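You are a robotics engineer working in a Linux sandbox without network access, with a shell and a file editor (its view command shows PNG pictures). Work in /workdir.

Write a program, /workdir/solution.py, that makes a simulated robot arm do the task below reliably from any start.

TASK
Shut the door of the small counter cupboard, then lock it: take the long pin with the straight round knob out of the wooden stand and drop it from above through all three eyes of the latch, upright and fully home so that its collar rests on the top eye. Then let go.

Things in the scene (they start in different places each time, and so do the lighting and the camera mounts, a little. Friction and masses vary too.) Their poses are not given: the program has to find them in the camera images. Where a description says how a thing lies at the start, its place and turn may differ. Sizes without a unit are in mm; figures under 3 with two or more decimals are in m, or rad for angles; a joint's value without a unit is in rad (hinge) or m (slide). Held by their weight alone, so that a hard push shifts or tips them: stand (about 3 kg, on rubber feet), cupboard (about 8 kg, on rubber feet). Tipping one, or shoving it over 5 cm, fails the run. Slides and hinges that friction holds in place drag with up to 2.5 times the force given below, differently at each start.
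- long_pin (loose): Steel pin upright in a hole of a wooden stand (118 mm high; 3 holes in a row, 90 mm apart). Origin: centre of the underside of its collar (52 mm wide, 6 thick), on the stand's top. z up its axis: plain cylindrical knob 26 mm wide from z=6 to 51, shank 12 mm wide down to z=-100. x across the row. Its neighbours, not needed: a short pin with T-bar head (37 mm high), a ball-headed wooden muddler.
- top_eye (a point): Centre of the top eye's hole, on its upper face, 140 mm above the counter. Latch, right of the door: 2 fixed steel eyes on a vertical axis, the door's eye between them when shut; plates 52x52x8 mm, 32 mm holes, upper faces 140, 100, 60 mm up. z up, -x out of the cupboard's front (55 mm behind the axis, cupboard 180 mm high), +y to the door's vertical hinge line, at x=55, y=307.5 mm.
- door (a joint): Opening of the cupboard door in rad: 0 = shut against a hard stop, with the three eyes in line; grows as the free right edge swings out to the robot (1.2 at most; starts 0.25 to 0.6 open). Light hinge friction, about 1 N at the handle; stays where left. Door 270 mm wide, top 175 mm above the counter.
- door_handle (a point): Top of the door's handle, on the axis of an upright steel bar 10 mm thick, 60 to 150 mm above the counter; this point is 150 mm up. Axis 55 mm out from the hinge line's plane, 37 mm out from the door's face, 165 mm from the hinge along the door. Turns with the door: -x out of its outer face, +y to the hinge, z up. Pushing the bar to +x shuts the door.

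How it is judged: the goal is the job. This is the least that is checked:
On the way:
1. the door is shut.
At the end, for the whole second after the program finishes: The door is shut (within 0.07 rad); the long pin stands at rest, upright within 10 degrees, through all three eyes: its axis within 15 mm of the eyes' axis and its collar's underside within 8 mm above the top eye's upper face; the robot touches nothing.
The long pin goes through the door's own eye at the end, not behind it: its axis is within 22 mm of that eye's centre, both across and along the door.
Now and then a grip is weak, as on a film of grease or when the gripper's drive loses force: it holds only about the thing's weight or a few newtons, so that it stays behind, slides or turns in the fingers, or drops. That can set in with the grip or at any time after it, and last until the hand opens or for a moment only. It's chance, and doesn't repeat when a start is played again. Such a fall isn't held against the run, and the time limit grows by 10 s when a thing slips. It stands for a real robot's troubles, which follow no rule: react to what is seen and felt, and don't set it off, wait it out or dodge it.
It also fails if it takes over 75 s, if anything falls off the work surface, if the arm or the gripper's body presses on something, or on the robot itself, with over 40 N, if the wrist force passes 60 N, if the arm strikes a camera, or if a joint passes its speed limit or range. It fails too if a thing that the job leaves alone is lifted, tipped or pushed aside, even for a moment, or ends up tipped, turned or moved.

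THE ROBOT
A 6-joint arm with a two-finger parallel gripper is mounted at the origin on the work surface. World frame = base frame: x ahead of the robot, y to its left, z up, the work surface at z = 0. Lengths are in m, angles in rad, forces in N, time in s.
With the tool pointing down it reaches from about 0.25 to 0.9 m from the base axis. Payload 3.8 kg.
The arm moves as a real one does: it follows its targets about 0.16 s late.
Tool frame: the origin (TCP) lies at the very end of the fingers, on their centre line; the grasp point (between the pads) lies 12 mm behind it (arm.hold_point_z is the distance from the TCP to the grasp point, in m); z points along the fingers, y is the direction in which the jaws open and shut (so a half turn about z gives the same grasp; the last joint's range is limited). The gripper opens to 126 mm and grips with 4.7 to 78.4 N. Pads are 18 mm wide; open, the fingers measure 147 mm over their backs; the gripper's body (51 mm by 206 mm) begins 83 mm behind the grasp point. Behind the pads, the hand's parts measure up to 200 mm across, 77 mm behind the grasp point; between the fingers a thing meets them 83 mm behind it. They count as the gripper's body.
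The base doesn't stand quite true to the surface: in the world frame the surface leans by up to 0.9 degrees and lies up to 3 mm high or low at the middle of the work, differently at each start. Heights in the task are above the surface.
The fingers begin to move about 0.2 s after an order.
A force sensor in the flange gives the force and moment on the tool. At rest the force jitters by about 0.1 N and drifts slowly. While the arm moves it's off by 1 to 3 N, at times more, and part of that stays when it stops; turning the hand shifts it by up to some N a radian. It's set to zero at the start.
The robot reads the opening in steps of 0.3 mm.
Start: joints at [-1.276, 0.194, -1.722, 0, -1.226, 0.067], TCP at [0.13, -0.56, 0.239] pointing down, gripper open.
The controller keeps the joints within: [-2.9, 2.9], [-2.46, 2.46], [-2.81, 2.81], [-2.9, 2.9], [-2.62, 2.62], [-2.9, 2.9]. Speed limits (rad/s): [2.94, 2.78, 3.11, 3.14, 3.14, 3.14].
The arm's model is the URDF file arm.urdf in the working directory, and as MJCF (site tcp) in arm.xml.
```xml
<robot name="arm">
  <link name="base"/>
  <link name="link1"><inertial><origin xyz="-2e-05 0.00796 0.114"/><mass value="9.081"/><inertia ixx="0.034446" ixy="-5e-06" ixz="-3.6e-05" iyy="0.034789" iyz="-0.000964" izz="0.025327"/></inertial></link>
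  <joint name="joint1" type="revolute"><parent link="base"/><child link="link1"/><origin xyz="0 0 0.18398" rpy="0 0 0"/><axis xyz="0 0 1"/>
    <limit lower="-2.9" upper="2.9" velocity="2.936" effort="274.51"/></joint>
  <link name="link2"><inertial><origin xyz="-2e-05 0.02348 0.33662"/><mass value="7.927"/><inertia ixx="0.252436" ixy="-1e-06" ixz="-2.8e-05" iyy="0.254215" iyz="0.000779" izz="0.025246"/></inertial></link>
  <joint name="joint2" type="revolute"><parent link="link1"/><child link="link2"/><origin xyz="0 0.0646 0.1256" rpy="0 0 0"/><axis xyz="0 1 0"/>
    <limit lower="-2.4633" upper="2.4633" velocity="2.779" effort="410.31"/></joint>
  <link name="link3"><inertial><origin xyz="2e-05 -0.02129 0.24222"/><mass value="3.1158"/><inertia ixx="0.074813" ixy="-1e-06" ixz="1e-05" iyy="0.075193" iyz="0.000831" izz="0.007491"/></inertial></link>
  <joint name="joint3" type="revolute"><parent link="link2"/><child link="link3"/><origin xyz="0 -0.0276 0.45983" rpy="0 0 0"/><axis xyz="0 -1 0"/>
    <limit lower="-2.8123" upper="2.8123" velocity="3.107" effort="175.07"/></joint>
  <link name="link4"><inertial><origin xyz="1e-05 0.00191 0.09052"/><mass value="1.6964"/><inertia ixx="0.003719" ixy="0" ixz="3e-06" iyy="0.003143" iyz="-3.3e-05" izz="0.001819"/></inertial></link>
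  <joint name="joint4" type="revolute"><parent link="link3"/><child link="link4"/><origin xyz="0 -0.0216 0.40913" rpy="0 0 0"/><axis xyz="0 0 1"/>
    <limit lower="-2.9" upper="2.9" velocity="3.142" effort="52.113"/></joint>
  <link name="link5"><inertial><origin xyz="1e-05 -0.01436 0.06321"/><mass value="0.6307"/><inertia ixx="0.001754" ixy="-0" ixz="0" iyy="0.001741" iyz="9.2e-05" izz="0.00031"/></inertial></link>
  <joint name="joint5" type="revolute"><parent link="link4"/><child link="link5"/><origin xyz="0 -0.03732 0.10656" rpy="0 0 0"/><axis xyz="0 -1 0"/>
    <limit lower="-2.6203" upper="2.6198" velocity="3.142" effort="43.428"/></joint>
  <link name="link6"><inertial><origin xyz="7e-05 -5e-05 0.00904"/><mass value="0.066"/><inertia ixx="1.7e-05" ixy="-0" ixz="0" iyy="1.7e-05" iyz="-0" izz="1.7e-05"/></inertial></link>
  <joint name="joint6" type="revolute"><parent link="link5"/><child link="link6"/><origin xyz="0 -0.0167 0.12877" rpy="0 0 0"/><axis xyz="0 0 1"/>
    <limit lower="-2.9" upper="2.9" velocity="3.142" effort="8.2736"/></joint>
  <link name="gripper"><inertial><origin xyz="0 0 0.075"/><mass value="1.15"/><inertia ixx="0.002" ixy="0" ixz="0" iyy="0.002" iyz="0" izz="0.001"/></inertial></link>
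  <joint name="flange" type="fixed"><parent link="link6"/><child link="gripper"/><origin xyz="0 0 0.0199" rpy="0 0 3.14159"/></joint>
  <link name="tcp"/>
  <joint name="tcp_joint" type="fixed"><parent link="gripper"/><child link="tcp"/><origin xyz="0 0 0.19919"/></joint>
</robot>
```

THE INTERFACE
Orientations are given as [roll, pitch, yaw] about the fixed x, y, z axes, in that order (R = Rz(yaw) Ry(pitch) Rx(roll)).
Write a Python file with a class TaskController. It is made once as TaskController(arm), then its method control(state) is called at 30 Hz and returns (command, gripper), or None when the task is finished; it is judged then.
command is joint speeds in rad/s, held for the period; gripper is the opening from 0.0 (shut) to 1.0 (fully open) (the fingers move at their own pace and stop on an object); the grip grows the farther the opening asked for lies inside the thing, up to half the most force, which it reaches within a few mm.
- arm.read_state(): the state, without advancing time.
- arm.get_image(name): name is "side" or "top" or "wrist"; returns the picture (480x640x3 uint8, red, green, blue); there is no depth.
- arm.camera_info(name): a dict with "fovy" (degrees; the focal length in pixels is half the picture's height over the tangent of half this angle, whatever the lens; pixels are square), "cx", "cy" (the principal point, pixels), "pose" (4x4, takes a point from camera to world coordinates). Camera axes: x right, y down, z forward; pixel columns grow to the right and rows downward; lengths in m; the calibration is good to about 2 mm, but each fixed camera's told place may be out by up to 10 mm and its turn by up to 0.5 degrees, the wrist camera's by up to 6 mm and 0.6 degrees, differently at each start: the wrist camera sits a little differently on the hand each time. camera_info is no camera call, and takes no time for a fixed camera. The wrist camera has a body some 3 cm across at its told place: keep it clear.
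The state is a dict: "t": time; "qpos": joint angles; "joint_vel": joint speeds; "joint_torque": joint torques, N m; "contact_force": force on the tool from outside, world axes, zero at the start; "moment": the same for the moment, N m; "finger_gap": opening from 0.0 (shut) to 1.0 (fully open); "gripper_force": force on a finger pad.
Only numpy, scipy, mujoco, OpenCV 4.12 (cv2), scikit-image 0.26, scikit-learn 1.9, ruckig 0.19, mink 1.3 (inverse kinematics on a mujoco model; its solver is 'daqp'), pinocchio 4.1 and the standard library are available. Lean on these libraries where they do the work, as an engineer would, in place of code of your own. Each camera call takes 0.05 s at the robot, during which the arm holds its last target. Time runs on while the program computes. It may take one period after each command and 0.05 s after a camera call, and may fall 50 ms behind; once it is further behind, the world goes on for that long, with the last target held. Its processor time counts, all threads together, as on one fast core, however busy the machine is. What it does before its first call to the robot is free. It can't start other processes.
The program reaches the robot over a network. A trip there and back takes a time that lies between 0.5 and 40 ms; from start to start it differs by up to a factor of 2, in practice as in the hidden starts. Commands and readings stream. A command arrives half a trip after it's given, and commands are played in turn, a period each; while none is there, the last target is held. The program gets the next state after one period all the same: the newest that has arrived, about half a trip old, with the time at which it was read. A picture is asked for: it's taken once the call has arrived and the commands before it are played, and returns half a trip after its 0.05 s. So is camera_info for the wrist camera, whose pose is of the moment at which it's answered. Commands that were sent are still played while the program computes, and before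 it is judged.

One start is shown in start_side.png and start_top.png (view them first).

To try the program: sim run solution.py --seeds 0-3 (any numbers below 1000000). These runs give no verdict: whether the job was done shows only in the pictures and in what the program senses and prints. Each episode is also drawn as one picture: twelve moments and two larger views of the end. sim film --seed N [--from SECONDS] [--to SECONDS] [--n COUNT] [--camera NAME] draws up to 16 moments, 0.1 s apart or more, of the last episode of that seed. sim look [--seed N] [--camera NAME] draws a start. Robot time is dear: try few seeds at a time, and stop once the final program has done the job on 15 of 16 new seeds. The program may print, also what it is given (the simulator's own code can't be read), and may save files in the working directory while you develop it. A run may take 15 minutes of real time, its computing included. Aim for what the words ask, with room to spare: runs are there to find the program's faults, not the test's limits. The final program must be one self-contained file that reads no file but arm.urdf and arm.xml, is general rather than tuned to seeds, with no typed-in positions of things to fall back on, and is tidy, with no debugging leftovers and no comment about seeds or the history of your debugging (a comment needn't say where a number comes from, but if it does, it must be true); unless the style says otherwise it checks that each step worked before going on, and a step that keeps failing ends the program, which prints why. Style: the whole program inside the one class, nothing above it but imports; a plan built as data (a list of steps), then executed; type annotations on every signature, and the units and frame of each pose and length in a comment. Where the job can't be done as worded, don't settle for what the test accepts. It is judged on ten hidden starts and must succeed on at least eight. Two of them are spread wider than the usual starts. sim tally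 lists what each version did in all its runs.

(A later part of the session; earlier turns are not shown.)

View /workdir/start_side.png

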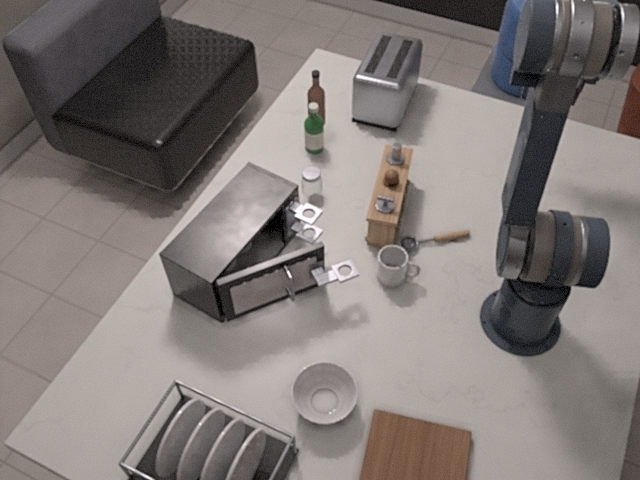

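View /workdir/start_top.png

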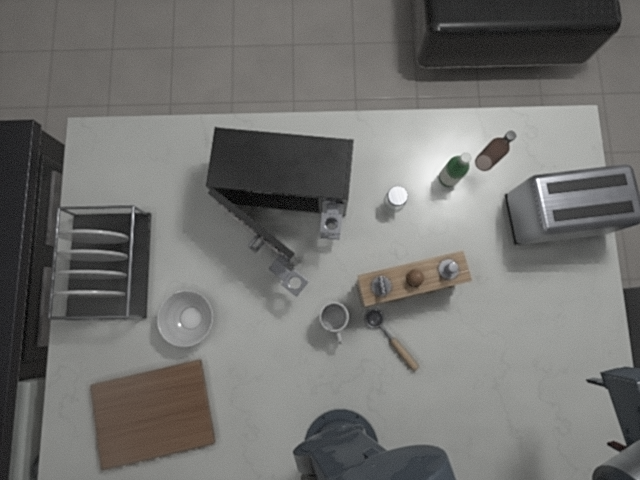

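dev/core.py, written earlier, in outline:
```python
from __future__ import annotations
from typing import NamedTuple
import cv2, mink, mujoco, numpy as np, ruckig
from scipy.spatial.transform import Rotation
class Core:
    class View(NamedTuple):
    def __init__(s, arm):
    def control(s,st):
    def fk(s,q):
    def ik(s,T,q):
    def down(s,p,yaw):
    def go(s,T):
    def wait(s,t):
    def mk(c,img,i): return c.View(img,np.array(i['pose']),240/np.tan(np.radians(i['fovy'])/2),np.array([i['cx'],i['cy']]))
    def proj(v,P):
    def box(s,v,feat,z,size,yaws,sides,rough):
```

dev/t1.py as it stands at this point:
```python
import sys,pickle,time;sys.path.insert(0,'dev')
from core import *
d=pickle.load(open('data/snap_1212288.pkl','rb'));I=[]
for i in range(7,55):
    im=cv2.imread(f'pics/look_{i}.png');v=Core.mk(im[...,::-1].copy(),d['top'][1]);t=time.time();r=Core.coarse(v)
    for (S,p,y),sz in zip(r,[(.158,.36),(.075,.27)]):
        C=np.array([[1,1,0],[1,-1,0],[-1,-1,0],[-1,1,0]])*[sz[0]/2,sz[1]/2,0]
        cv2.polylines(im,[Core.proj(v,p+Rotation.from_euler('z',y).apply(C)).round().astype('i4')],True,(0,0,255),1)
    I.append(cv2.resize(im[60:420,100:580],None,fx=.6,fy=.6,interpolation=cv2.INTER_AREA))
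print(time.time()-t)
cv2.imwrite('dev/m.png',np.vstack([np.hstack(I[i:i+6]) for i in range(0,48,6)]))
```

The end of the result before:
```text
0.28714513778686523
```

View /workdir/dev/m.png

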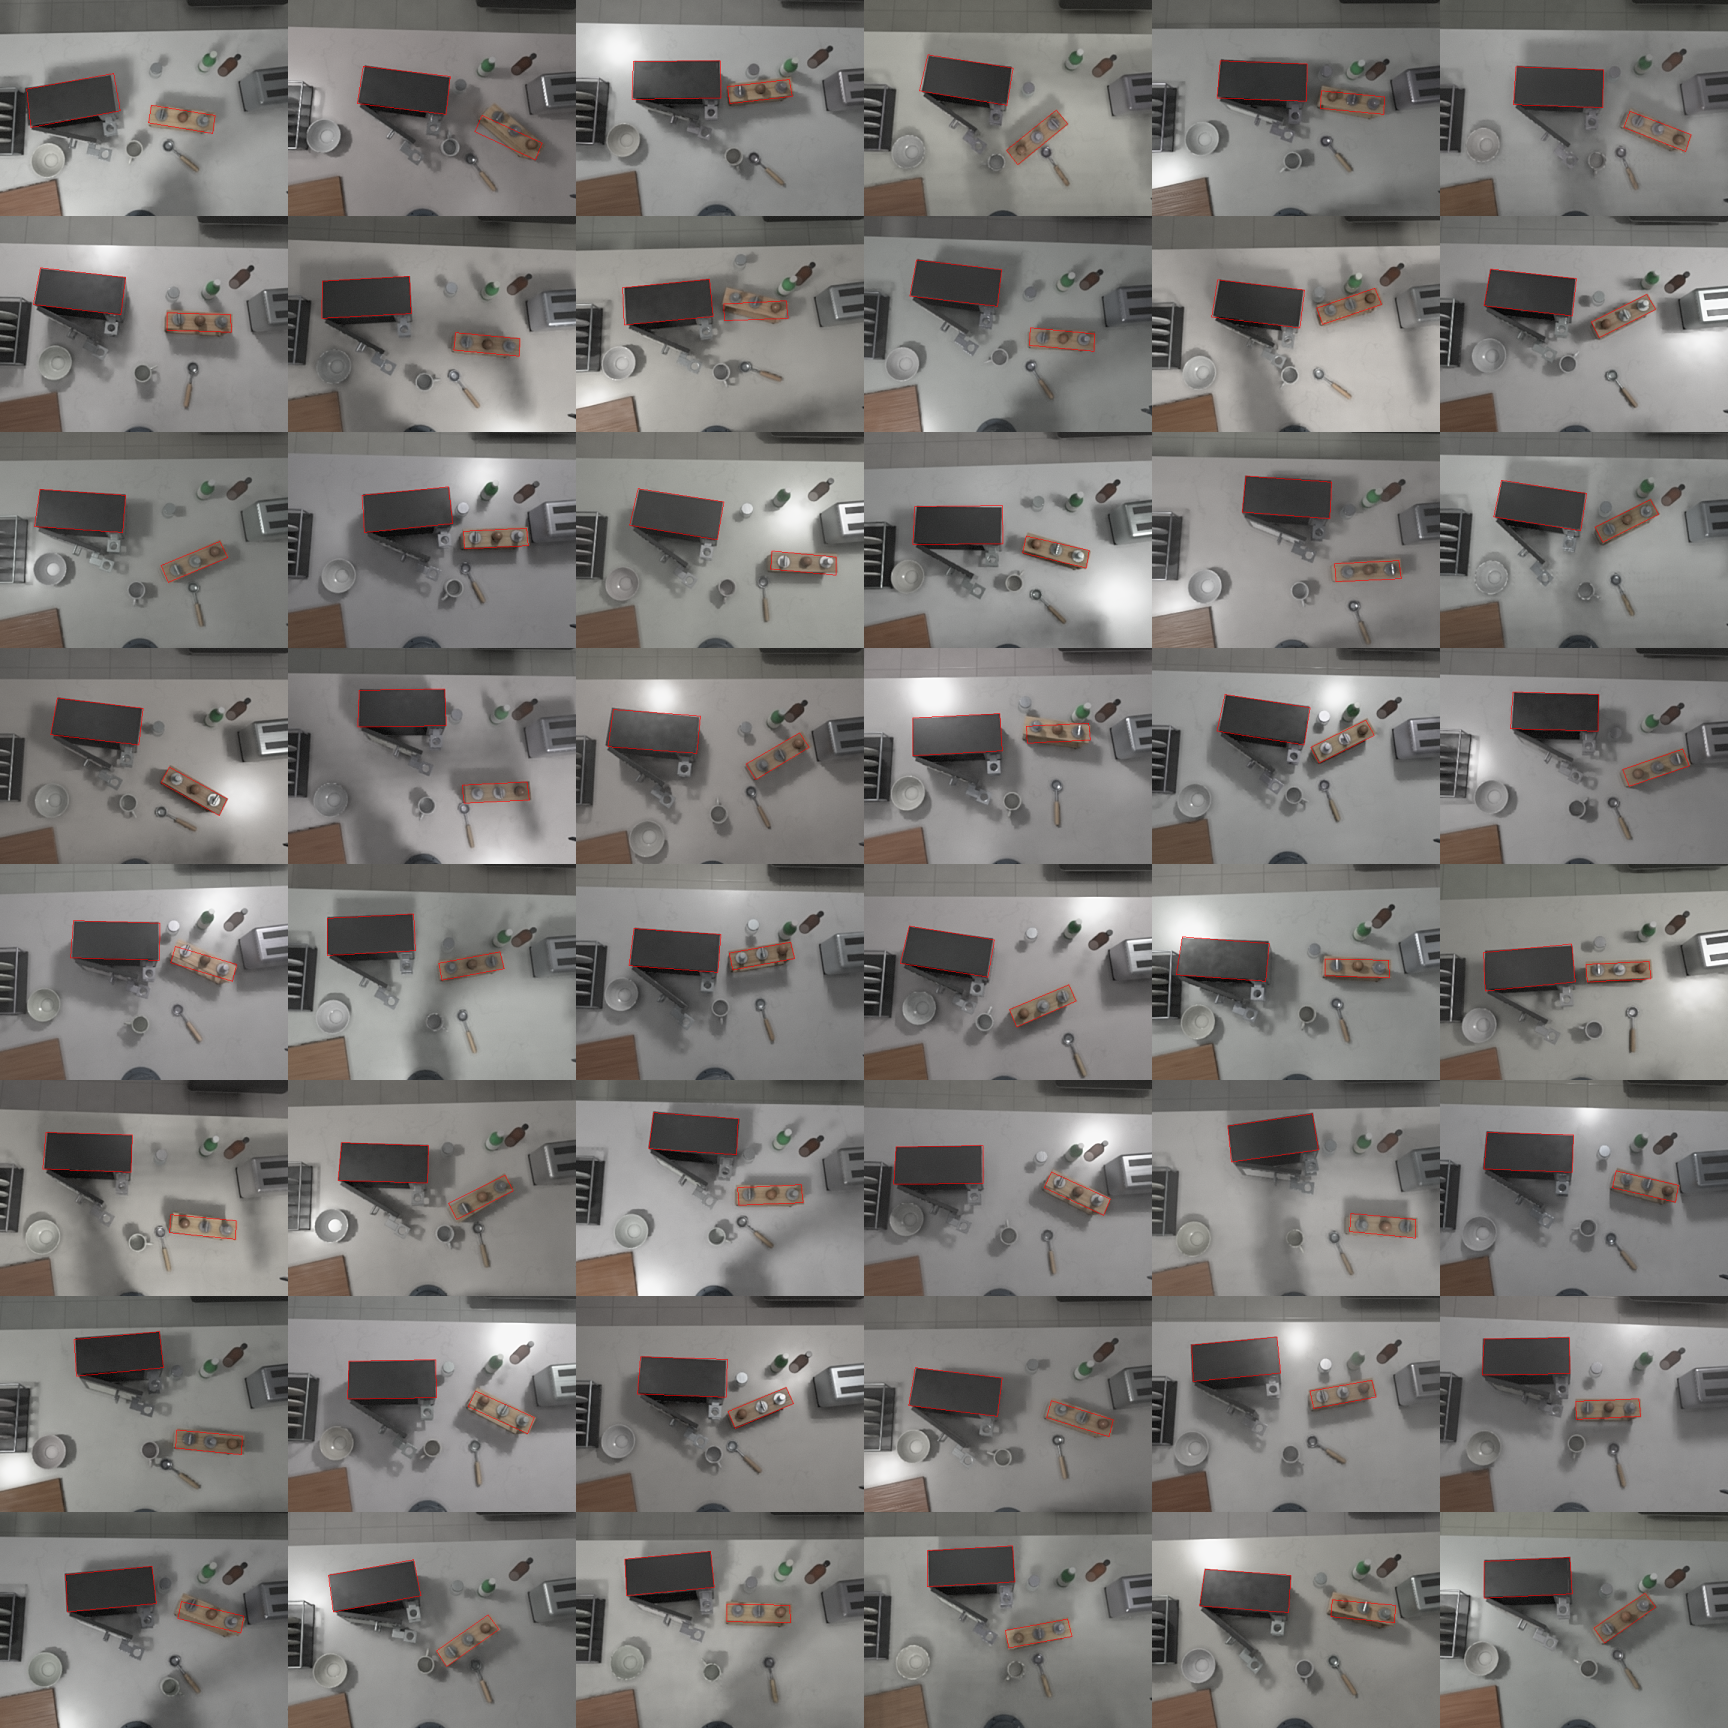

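```bash
cd /workdir; cat dev/core.py > dev/survey.py; cat >> dev/survey.py <<'E'
import pickle
class TaskController(Core):
    def run(s):
        a=s.arm;d={n:(a.get_image(n),a.camera_info(n)) for n in('top','side')}
        (_,c,cy),(_,p,py)=s.coarse(s.mk(*d['top']));d['coarse']=(c,cy,p,py);d['w']=[]
        T=s.fk(s.q);T[2,3]=.33;yield from s.go(T)
        e=c+Rotation.from_euler('z',cy).apply([-.12,-.07,0])
        for tgt,y in [(p,py-1.3),(p,py),(p,py+1.3),(e,cy+1.3),(e,cy),(e,cy-1.3)]:
            yield from s.go(s.down([tgt[0]-.01*np.cos(y),tgt[1]-.01*np.sin(y),.28],y));yield from s.wait(.35)
            d['w'].append((a.get_image('wrist'),a.camera_info('wrist'),s.fk(a.read_state()['qpos'])))
            print(np.round(1000*(s.fk(s.q)-d['w'][-1][2])[:3,3],2),np.round(s.state['contact_force'],2))
        k=int(abs(c[0]*1e3))*1000+int(abs(p[1]*1e3));print(k);pickle.dump(d,open(f'/workdir/data/sv_{k}.pkl','wb'))
E
sim run dev/survey.py --seeds 0-3; python -c "
import cv2,numpy as np,pickle,glob
F=sorted(glob.glob('data/sv_*'));I=[w[0][...,::-1] for f in F[:2] for w in pickle.load(open(f,'rb'))['w']]
cv2.imwrite('dev/m.png',np.vstack([np.hstack(I[i:i+3]) for i in range(0,12,3)]))"
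```

View /workdir/dev/m.png

```text
seed 0: ran (11.47 s, 0.3 s of it while the program computed)
  peaks (forces smoothed over 0.04 s; joint_speed as a share of its limit): {'wrist_N': 2.23, 'joint_speed': 0.73}
  printed:
    [ 0.7   1.38 -1.22] [-3.07 -0.1  -0.41]
    [-0.93 -0.94 -0.87] [-9.29 -6.9  -0.12]
    [-1.07  0.39 -0.81] [ -4.75 -15.7   -0.23]
    [-0.79  1.61 -0.62] [ -7.64 -13.36  -0.42]
    [-0.43 -0.05 -0.83] [-8.73 -4.   -0.58]
    [-0.75 -0.22 -1.1 ] [0.12 0.16 0.16]
    696251
seed 1: ran (11.62 s, 0.3 s of it while the program computed)
  peaks (forces smoothed over 0.04 s; joint_speed as a share of its limit): {'wrist_N': 2.01, 'joint_speed': 0.73}
  printed:
    [-0.28  1.37 -1.25] [-0.36  0.44 -0.18]
    [-0.9  -0.83 -1.27] [ 1.87  6.91 -0.04]
    [-0.34  0.07 -1.19] [-3.89 10.53  0.36]
    [-1.75  0.52 -1.13] [-4.53  9.48  0.2 ]
    [-0.95 -0.48 -1.04] [1.37 7.58 0.36]
    [-0.15 -0.11 -1.19] [ 1.29  0.71 -0.02]
    563174
seed 2: ran (11.32 s, 0.3 s of it while the program computed)
  peaks (forces smoothed over 0.04 s; joint_speed as a share of its limit): {'wrist_N': 2.05, 'joint_speed': 0.73}
  printed:
    [ 0.43  1.59 -1.5 ] [-0.43 -0.77 -0.33]
    [-1.27 -0.41 -1.13] [0.88 1.63 0.12]
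    [-0.53  0.37 -1.38] [-2.7   3.28  0.5 ]
    [-1.    1.21 -1.  ] [-3.    2.09  0.12]
    [-0.81 -0.07 -1.02] [ 0.46  1.55 -0.39]
    [ 0.22  0.03 -1.15] [-0.35 -0.93 -0.72]
    612358
seed 3: ran (11.5 s, 0.31 s of it while the program computed)
  peaks (forces smoothed over 0.04 s; joint_speed as a share of its limit): {'wrist_N': 2.23, 'joint_speed': 0.73}
  printed:
    [ 0.53  1.5  -1.25] [-0.34 -0.82 -0.68]
    [-1.85 -0.79  0.44] [-2.46 -1.02 -0.43]
    [-0.63  0.14 -1.22] [-2.28 -2.15 -0.56]
    [-0.9   1.22 -0.53] [-2.37 -2.73 -0.72]
    [-0.47 -0.07 -0.81] [-2.12 -0.07 -1.26]
    [ 0.08  0.01 -1.  ] [-0.63 -0.28 -0.32]
    627185
seed 0 drawn, picture: /workdir/pics/film_5_0.png
seed 1 drawn, picture: /workdir/pics/film_5_1.png
seed 2 drawn, picture: /workdir/pics/film_5_2.png
seed 3 drawn, picture: /workdir/pics/film_5_3.png
4 run
```

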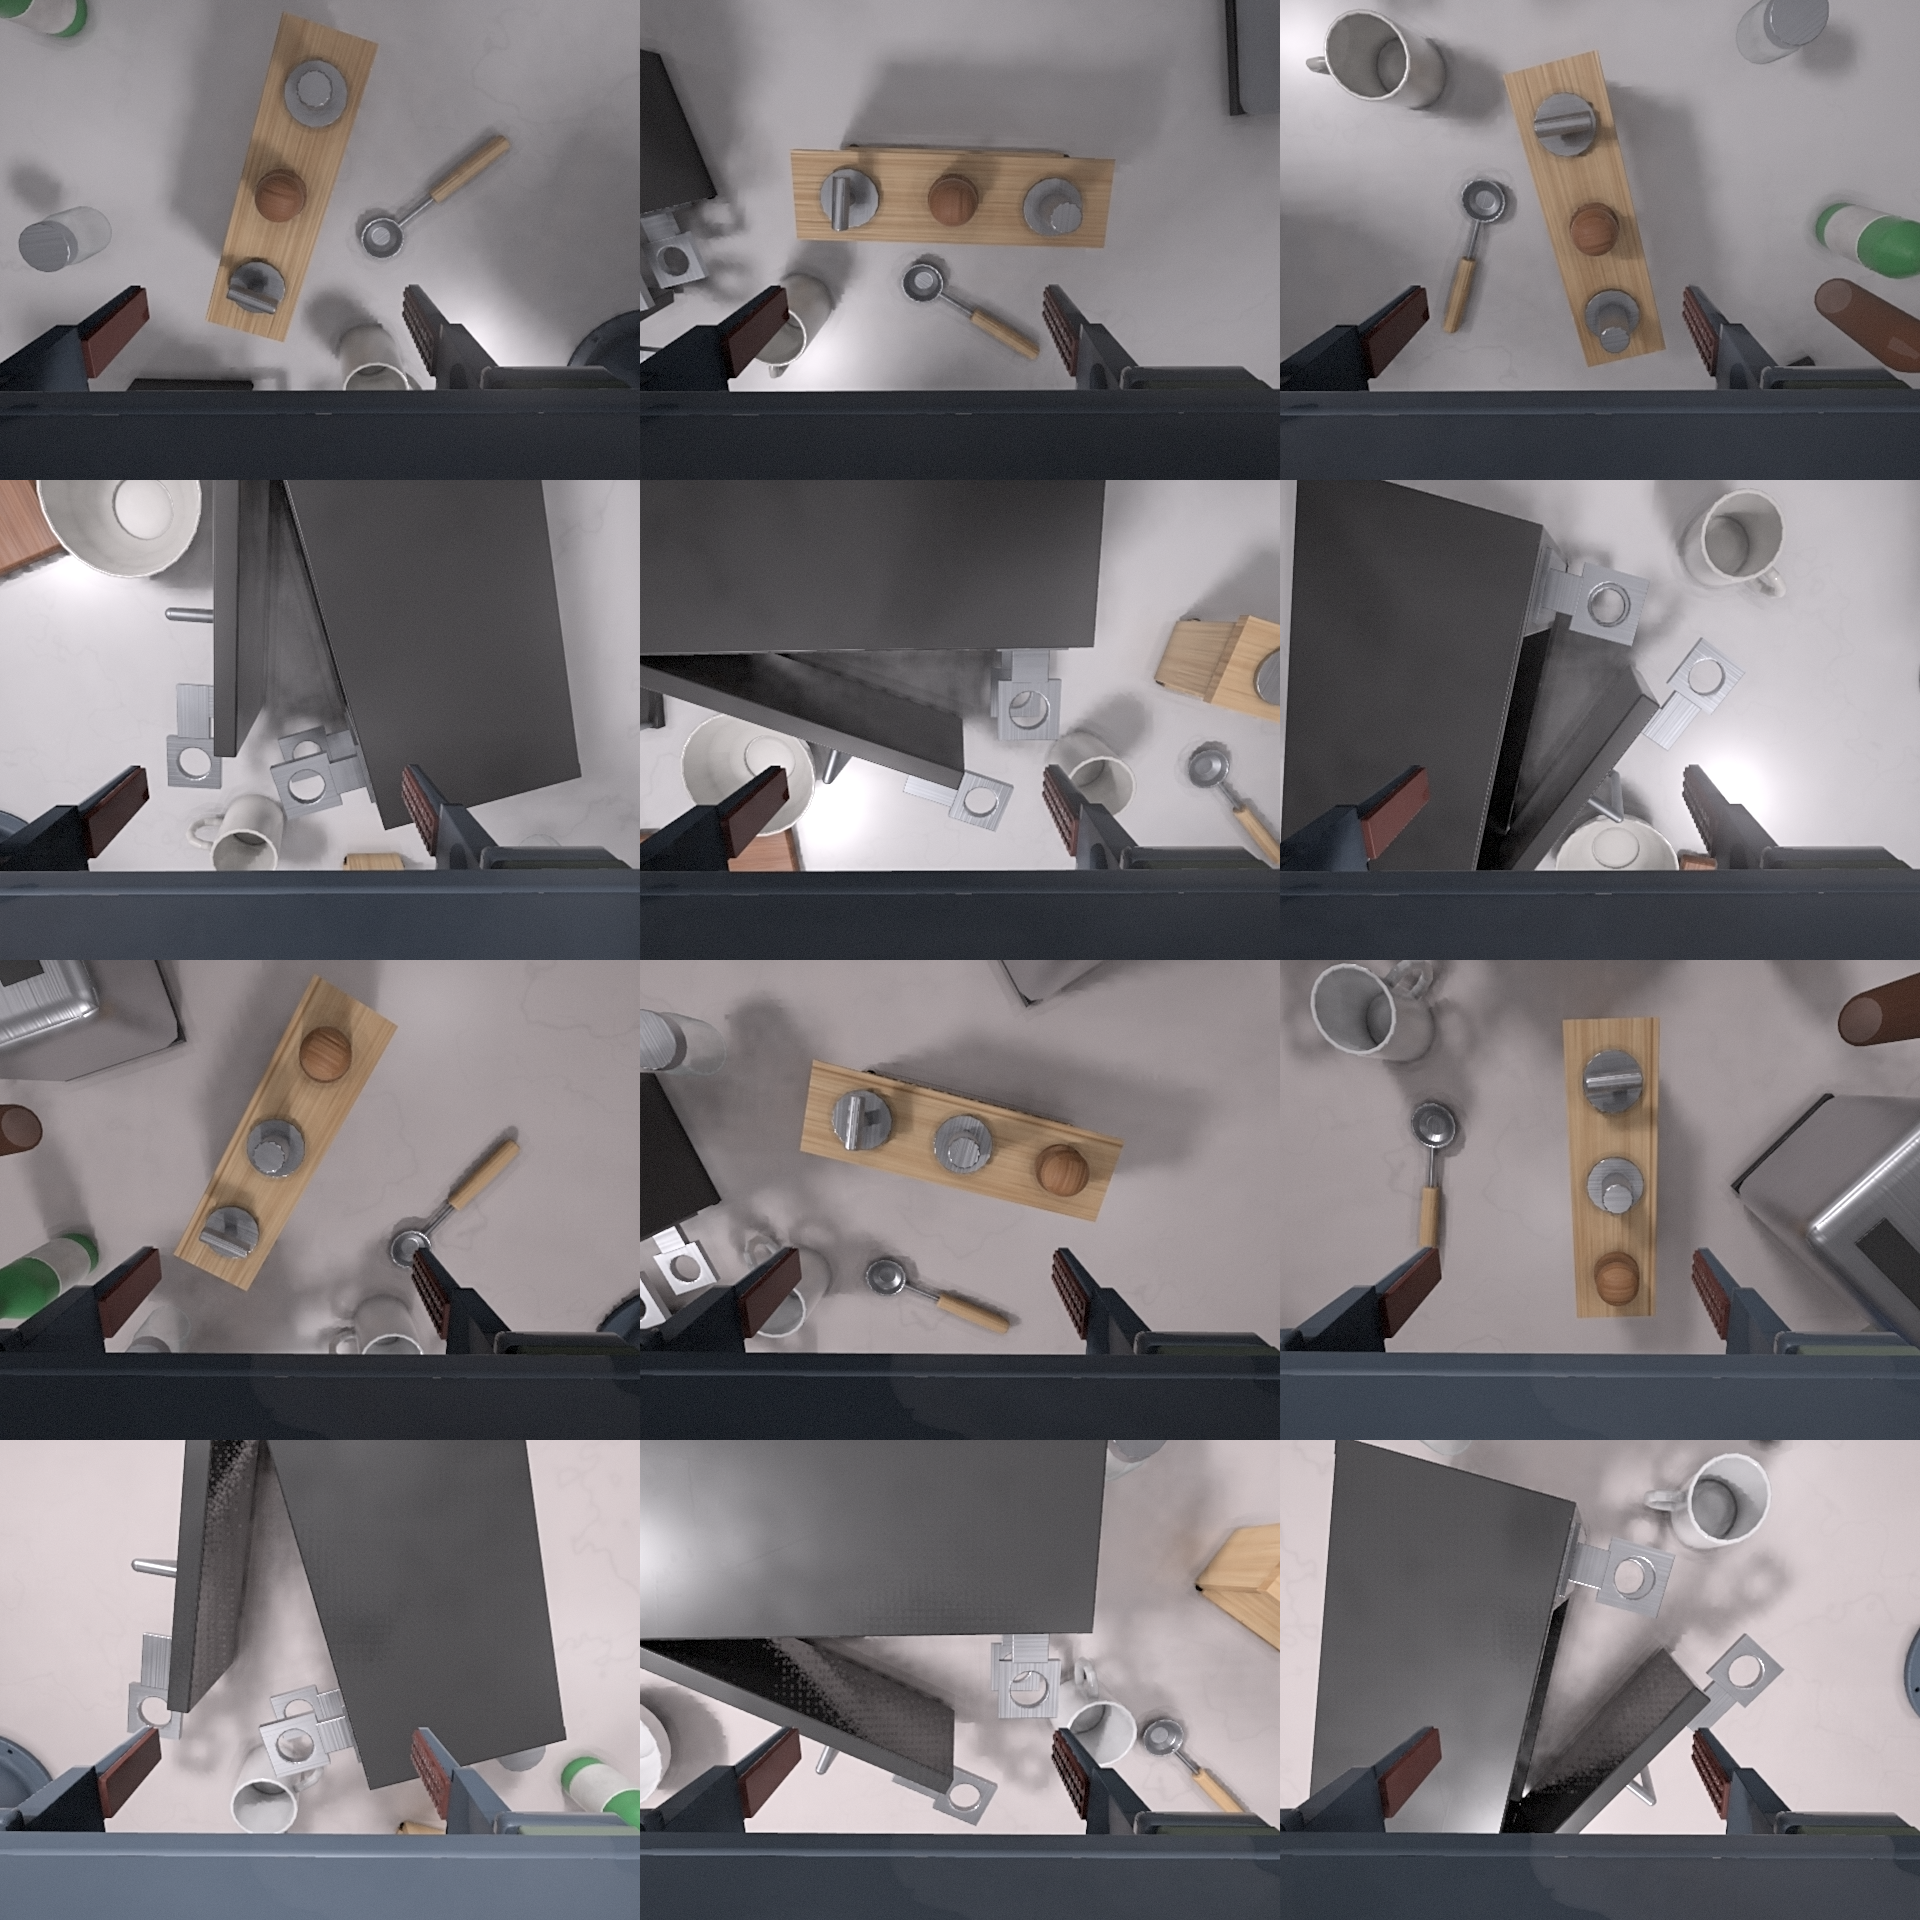

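```bash
cd /workdir; cat > dev/t2.py <<'E'
import sys,pickle,time,glob;sys.path.insert(0,'dev')
from core import *
from scipy.optimize import differential_evolution
np.set_printoptions(precision=4,suppress=True,linewidth=200)
def field(img):
    L=np.log(cv2.GaussianBlur(img.astype('f4'),(0,0),.8)+20)
    gx=cv2.Sobel(L,-1,1,0)/8;gy=cv2.Sobel(L,-1,0,1)/8
    F=np.dstack([(gx*gx-gy*gy).mean(2),(2*gx*gy).mean(2)]);m=np.linalg.norm(F,axis=2,keepdims=True)+1e-12
    return F/(m+.04*np.sqrt(m))
def seg(a,b,n=20):
    t=np.linspace(0,1,n+1)[None,:,None];P=a[:,None]*(1-t)+b[:,None]*t;return np.stack([P[:,:-1],P[:,1:]],2)
def score(v,F,S):
    u=Core.proj(v,S);d=u[:,:,1]-u[:,:,0];l=np.linalg.norm(d,axis=-1)
    f=cv2.remap(F,u.mean(2).astype('f4'),None,cv2.INTER_LINEAR)
    return ((f[...,0]*(d[...,1]**2-d[...,0]**2)-2*f[...,1]*d[...,0]*d[...,1])/l**2).mean(1)
def place(S,X):
    R=Rotation.from_euler('z',X[:,3:4]).as_matrix();return np.einsum('nij,nkpj->nkpi',R,S)+X[:,None,None,:3]
def V(X,*a): return np.stack([X[:,0]*0+k for k in a],1)
def poly(X,pts,n=20): return np.concatenate([seg(V(X,*a),V(X,*b),n) for a,b in zip(pts,pts[1:])],1)
def stand(X):
    a,b=X[:,4]/2,X[:,5]/2;return place(poly(X,[(a,b,0),(a,-b,0),(-a,-b,0),(-a,b,0),(a,b,0)]),X)
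def latch(X):
    h=.026;t=np.linspace(0,2*np.pi,25)
    return place(np.concatenate([poly(X,[(h,h,0),(-h,h,0),(-h,-h,0),(h,-h,0)],10),poly(X,[(.016*np.cos(k),.016*np.sin(k),0) for k in t],1),poly(X,[(X[:,5],.2,.04),(X[:,5],X[:,4],.04),(.17,X[:,4],.04)])],1),X)
def search(fn,c,r):
    c=np.array(c);r=np.array(r);X=c+r*np.random.default_rng(0).uniform(-1,1,(6000,len(c)));X=X[np.argsort(-fn(X))[:80]]
    o=differential_evolution(lambda x:-fn(x.T),list(zip(c-r,c+r)),init=X,vectorized=True,updating='deferred',polish=False,maxiter=150,tol=.002,seed=0);return o.x,-o.fun
for f in sorted(glob.glob('data/sv_*')):
    d=pickle.load(open(f,'rb'));c,cy,p,py=d['coarse'];print(f,p,py)
    e=c+Rotation.from_euler('z',cy).apply([-.134,-.14,-.04])
    for i,w in enumerate(d['w']):
        v=Core.mk(*w[:2]);F=field(v.image);t=time.time()
        if i<3: r=search(lambda X:score(v,F,stand(X)),[*p,py,.08,.275],[.035,.035,.0001,.3,.008,.015])
        else: r=search(lambda X:score(v,F,latch(X)),[*e,cy,-.04,.055],[.03,.03,.0001,.1,.01,.004])
        print(r,round(time.time()-t,2),(np.linalg.inv(w[2])@v.pose)[:3,3])
    print(e,cy)
E
python dev/t2.py
```

```text
data/sv_563174.pkl [ 0.4817 -0.174   0.118 ] -0.10471975511965978
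(array([ 0.4973, -0.1857,  0.118 , -0.1357,  0.0798,  0.2811]), np.float64(0.5342442609331484)) 0.32 [ 0.0796  0.0182 -0.1795]
(array([ 0.4896, -0.1861,  0.118 , -0.1315,  0.0795,  0.2814]), np.float64(0.5629251970062563)) 0.26 [ 0.0796  0.0181 -0.1795]
(array([ 0.4888, -0.1928,  0.118 , -0.1338,  0.0805,  0.2815]), np.float64(0.5494261337100935)) 0.26 [ 0.0796  0.0182 -0.1795]
(array([ 0.4509,  0.115 ,  0.14  ,  0.1594, -0.0377,  0.0568]), np.float64(0.6147756319578143)) 0.4 [ 0.0796  0.0182 -0.1795]
(array([ 0.4517,  0.122 ,  0.14  ,  0.1477, -0.0368,  0.0559]), np.float64(0.5643138341572485)) 0.42 [ 0.0796  0.0182 -0.1795]
(array([ 0.4587,  0.1245,  0.14  ,  0.1609, -0.0391,  0.0545]), np.float64(0.6135345934751038)) 0.42 [ 0.0796  0.0182 -0.1795]
[0.4487 0.1294 0.14  ] 0.1308996938995747
data/sv_612358.pkl [ 0.4253 -0.3585  0.118 ] -0.4537856055185257
(array([ 0.4384, -0.3798,  0.1181, -0.6985,  0.0739,  0.2758]), np.float64(0.5879795761375934)) 0.33 [ 0.0796  0.0182 -0.1795]
(array([ 0.4371, -0.3866,  0.1181, -0.6971,  0.0782,  0.2754]), np.float64(0.6069334069532172)) 0.3 [ 0.0796  0.0182 -0.1795]
(array([ 0.4402, -0.3886,  0.118 , -0.697 ,  0.0739,  0.275 ]), np.float64(0.575513640418808)) 0.31 [ 0.0796  0.0182 -0.1795]
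(array([ 0.4505, -0.045 ,  0.14  , -0.1158, -0.037 ,  0.0533]), np.float64(0.6121408937656498)) 0.4 [ 0.0796  0.0182 -0.1795]
(array([ 0.4459, -0.0418,  0.1401, -0.1203, -0.0368,  0.0534]), np.float64(0.5888995526954992)) 0.4 [ 0.0796  0.0182 -0.1795]
(array([ 0.4457, -0.0355,  0.14  , -0.1247, -0.0365,  0.0554]), np.float64(0.5882820354315836)) 0.41 [ 0.0796  0.0182 -0.1795]
[ 0.4611 -0.0352  0.14  ] -0.1308996938995747
data/sv_627185.pkl [ 0.5987 -0.1857  0.118 ] 0.17453292519943295
(array([ 0.6022, -0.1764,  0.1181,  0.1468,  0.0799,  0.2817]), np.float64(0.6752896800235962)) 0.35 [ 0.0796  0.0182 -0.1795]
(array([ 0.601 , -0.1776,  0.1181,  0.1481,  0.081 ,  0.281 ]), np.float64(0.5747237590822647)) 0.28 [ 0.0797  0.0181 -0.1796]
(array([ 0.6015, -0.1786,  0.118 ,  0.1466,  0.0795,  0.2809]), np.float64(0.5831007203309795)) 0.3 [ 0.0796  0.0182 -0.1796]
(array([ 0.494 ,  0.0328,  0.1401,  0.0414, -0.0389,  0.0572]), np.float64(0.492301502200429)) 0.45 [ 0.0796  0.0182 -0.1795]
(array([ 0.4943,  0.0329,  0.1401,  0.0309, -0.0372,  0.0553]), np.float64(0.5854569195619973)) 0.41 [ 0.0796  0.0182 -0.1795]
(array([ 0.496 ,  0.034 ,  0.14  ,  0.0352, -0.0379,  0.0549]), np.float64(0.6878263022471734)) 0.43 [ 0.0796  0.0182 -0.1795]
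[0.4997 0.03   0.14  ] 0.04363323129985824
data/sv_696251.pkl [ 0.5661 -0.2519  0.118 ] 0.3141592653589793
(array([ 0.5617, -0.2535,  0.118 ,  0.3547,  0.0808,  0.2828]), np.float64(0.6510585687202968)) 0.27 [ 0.0796  0.0182 -0.1795]
(array([ 0.5598, -0.2595,  0.118 ,  0.359 ,  0.0811,  0.2825]), np.float64(0.6837592265107396)) 0.27 [ 0.0796  0.0182 -0.1795]
(array([ 0.5648, -0.2622,  0.1181,  0.3546,  0.0806,  0.2821]), np.float64(0.6290908709212188)) 0.28 [ 0.0796  0.0182 -0.1795]
(array([ 0.5325,  0.0267,  0.1401, -0.1256, -0.0379,  0.0576]), np.float64(0.5913996627423296)) 0.37 [ 0.0796  0.0182 -0.1795]
(array([ 0.5317,  0.0323,  0.1401, -0.131 , -0.0395,  0.0543]), np.float64(0.596825560663906)) 0.41 [ 0.0796  0.0182 -0.1795]
(array([ 0.534 ,  0.0378,  0.1399, -0.1264, -0.04  ,  0.0549]), np.float64(0.6662409978519153)) 0.41 [ 0.0796  0.0182 -0.1796]
[0.5459 0.0343 0.14  ] -0.1308996938995747
```

```bash
cd /workdir; sed '/^for f in sorted/,$d' dev/t2.py > dev/t3.py; cat >> dev/t3.py <<'E'
for f in sorted(glob.glob('data/sv_*')):
    d=pickle.load(open(f,'rb'));c,cy,p,py=d['coarse']
    e=c+Rotation.from_euler('z',cy).apply([-.134,-.14,-.04])
    for w in d['w'][3:]:
        v=Core.mk(*w[:2]);F=field(v.image)
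        r,_=search(lambda X:score(v,F,latch(X)),[*e,cy,-.038,.055],[.03,.03,.012,.1,.004,.00001])
        def door(X):
            S=poly(X,[(X[:,4],-.1,.035),(X[:,4],X[:,6],.035),(X[:,5],X[:,6],.035),(X[:,5],-.1,.035)])
            return place(place(S,X),np.tile(r,(len(X),1)))
        print(r,search(lambda X:score(v,F,door(X)),[.055,.3075,0,-.45,-.018,-.002,-.27],[1e-6,1e-6,1e-6,.3,1e-6,.008,.01]))
d=pickle.load(open('data/snap_1212288.pkl','rb'))
cv2.imwrite('dev/m.png',np.hstack([cv2.resize(d['top'][0][100:400,280:580,::-1],None,fx=3,fy=3,interpolation=2),cv2.resize(d['side'][0][20:320,220:520,::-1],None,fx=3,fy=3,interpolation=2)]))
E
python dev/t3.py
```

View /workdir/dev/m.png

```text
[ 0.4516  0.1174  0.145   0.1542 -0.036   0.055 ] (array([ 0.055 ,  0.3075, -0.    , -0.348 , -0.018 , -0.0014, -0.2687]), np.float64(0.6836319784151565))
[ 0.4531  0.1231  0.1423  0.1527 -0.0374  0.055 ] (array([ 0.055 ,  0.3075,  0.    , -0.356 , -0.018 , -0.0023, -0.2701]), np.float64(0.7623835630182173))
[ 0.4585  0.1245  0.1385  0.162  -0.0394  0.055 ] (array([ 0.055 ,  0.3075,  0.    , -0.3542, -0.018 , -0.0002, -0.269 ]), np.float64(0.5827848869481695))
[ 0.4478 -0.0483  0.1323 -0.1175 -0.0386  0.055 ] (array([ 0.055 ,  0.3075,  0.    , -0.468 , -0.018 , -0.0028, -0.2693]), np.float64(0.6591859108971811))
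[ 0.4431 -0.0429  0.136  -0.1239 -0.0364  0.055 ] (array([ 0.055 ,  0.3075, -0.    , -0.4635, -0.018 , -0.0019, -0.27  ]), np.float64(0.6877861110861179))
[ 0.446  -0.0355  0.1421 -0.1258 -0.0362  0.055 ] (array([ 0.055 ,  0.3075,  0.    , -0.4484, -0.018 , -0.0029, -0.2712]), np.float64(0.7461127621042538))
[ 0.496   0.0353  0.1469  0.0404 -0.0382  0.055 ] (array([ 0.055 ,  0.3075,  0.    , -0.2705, -0.018 , -0.002 , -0.2703]), np.float64(0.6746496751049516))
[ 0.4945  0.033   0.1409  0.03   -0.0372  0.055 ] (array([ 0.055 ,  0.3075, -0.    , -0.2837, -0.018 , -0.0022, -0.2701]), np.float64(0.7234346553330401))
[ 0.496   0.0339  0.1397  0.0355 -0.0379  0.055 ] (array([ 0.055 ,  0.3075,  0.    , -0.2873, -0.018 , -0.0018, -0.2708]), np.float64(0.709582070831938))
[ 0.5348  0.0295  0.1478 -0.1333 -0.0357  0.055 ] (array([ 0.055 ,  0.3075, -0.    , -0.5267, -0.018 , -0.0024, -0.2694]), np.float64(0.8097985687491962))
[ 0.5325  0.0335  0.1487 -0.1309 -0.0377  0.055 ] (array([ 0.055 ,  0.3075,  0.    , -0.5221, -0.018 , -0.0025, -0.2706]), np.float64(0.7370285886938586))
[ 0.5339  0.0378  0.1442 -0.1246 -0.0397  0.055 ] (array([ 0.055 ,  0.3075,  0.    , -0.5244, -0.018 , -0.0024, -0.2699]), np.float64(0.653353600850827))
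```

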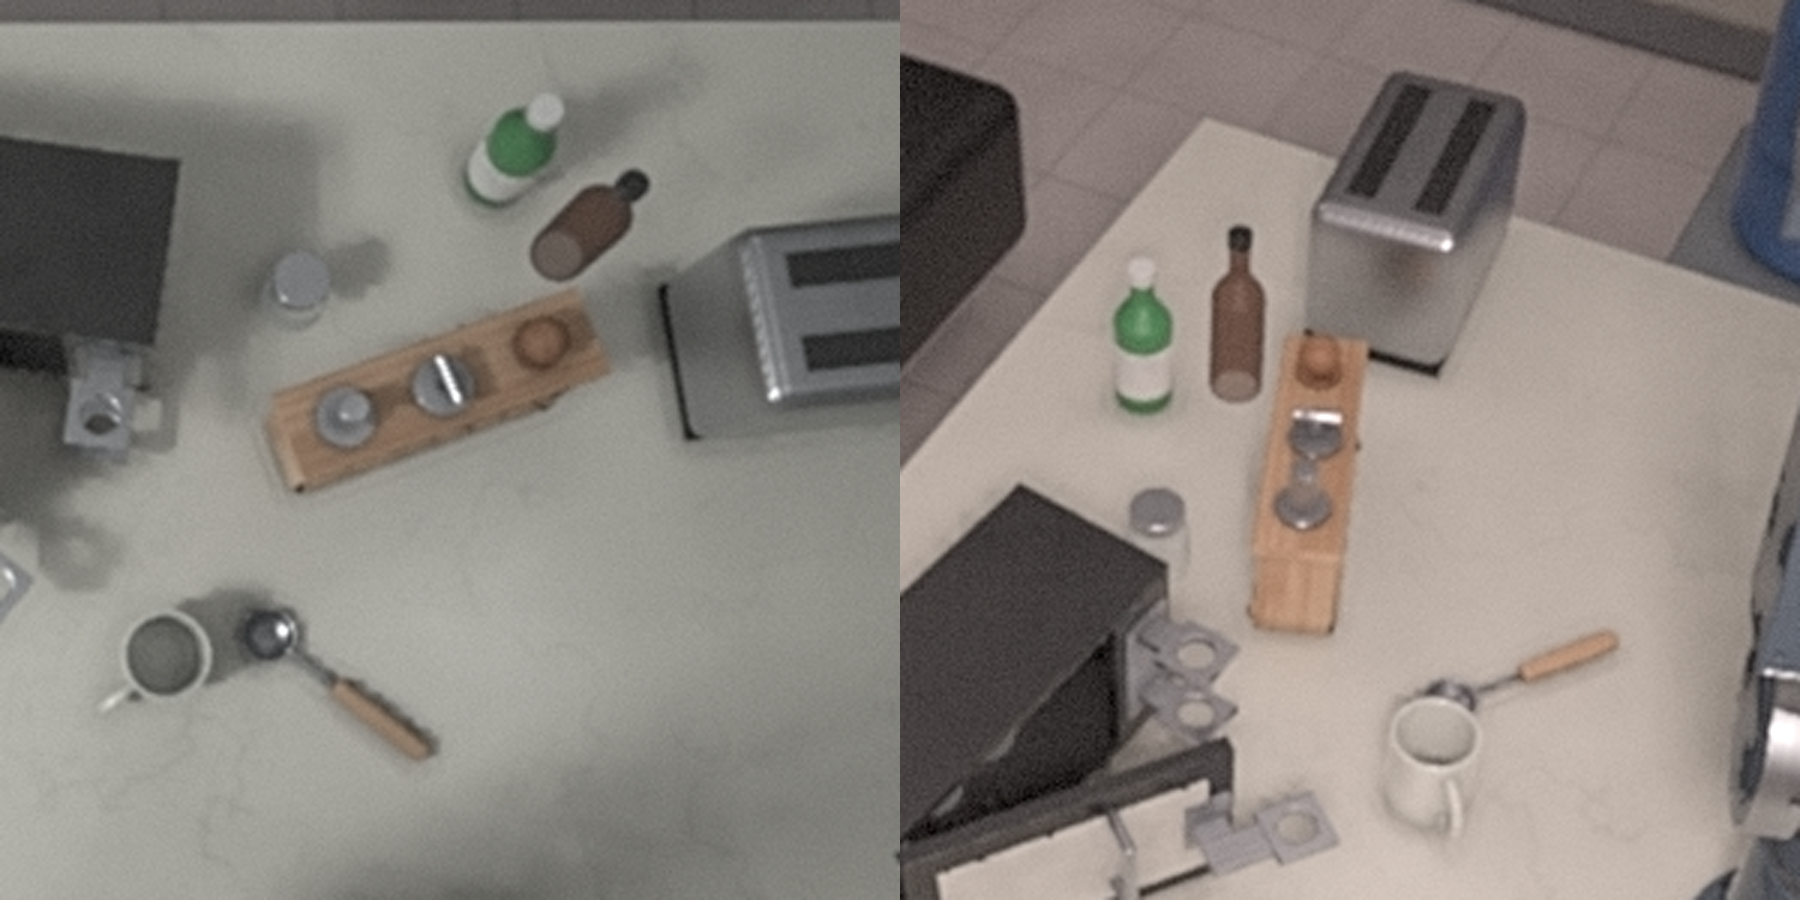

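```bash
cd /workdir; sed '/^for f in sorted/,$d' dev/t2.py > dev/t3.py; cat >> dev/t3.py <<'E'
from scipy.optimize import least_squares
from skimage.morphology import remove_small_holes
d=pickle.load(open('data/snap_1212288.pkl','rb'));T,S=Core.mk(*d['top']),Core.mk(*d['side'])
for n,a,b in [('brown',(635,182),(1240,232)),('green',(546,110),(1141,266)),('jar',(300,278),(1157,508)),('mug',(166,655),(1434,735)),('toaster',(778,395),(1445,240)),('muddler',(542,342),(1318,357))]:
    print(n,least_squares(lambda p:np.r_[Core.proj(T,p)-(np.array(a)/3+[280,100]),Core.proj(S,p)-((np.array(b)-[900,0])/3+[220,20])],[.5,0,.1]).x)
I=[]
for f in sorted(glob.glob('data/sv_*')):
    d=pickle.load(open(f,'rb'));G=np.stack(np.meshgrid(np.arange(0,1,.01),np.arange(-.7,.7,.01),np.arange(.02,.27,.01),indexing='ij'),-1);occ=True;row=[]
    for n in('top','side'):
        v=Core.mk(*d[n]);m=np.linalg.norm(field(cv2.GaussianBlur(v.image,(0,0),.8)),axis=2)>.33
        m=cv2.morphologyEx(m.astype('u1'),cv2.MORPH_CLOSE,cv2.getStructuringElement(2,(11,11)));m=remove_small_holes(m>0,max_size=1500).astype('u1')
        occ=occ&(cv2.remap(m,Core.proj(v,G).reshape(100,-1,2).astype('f4'),None,0).reshape(G.shape[:3])>0)
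        im=v.image[...,::-1].copy();im[m>0,2]=220;row.append(im)
    H=np.cumprod(occ,2).sum(2)*.01
    row.append(cv2.resize(cv2.applyColorMap((H[::-1,::-1]*1000).astype('u1'),2),(672,480),interpolation=0));I.append(np.hstack(row))
cv2.imwrite('dev/m.png',np.vstack(I[1:]))
E
python dev/t3.py
```

View /workdir/dev/m.png

```text
brown [ 0.7237 -0.4173  0.1662]
green [ 0.799  -0.3554  0.1404]
jar [ 0.6732 -0.1495  0.0556]
mug [ 0.3382 -0.0219  0.0649]
toaster [ 0.55   -0.5336  0.1367]
muddler [ 0.6017 -0.348   0.1114]
```

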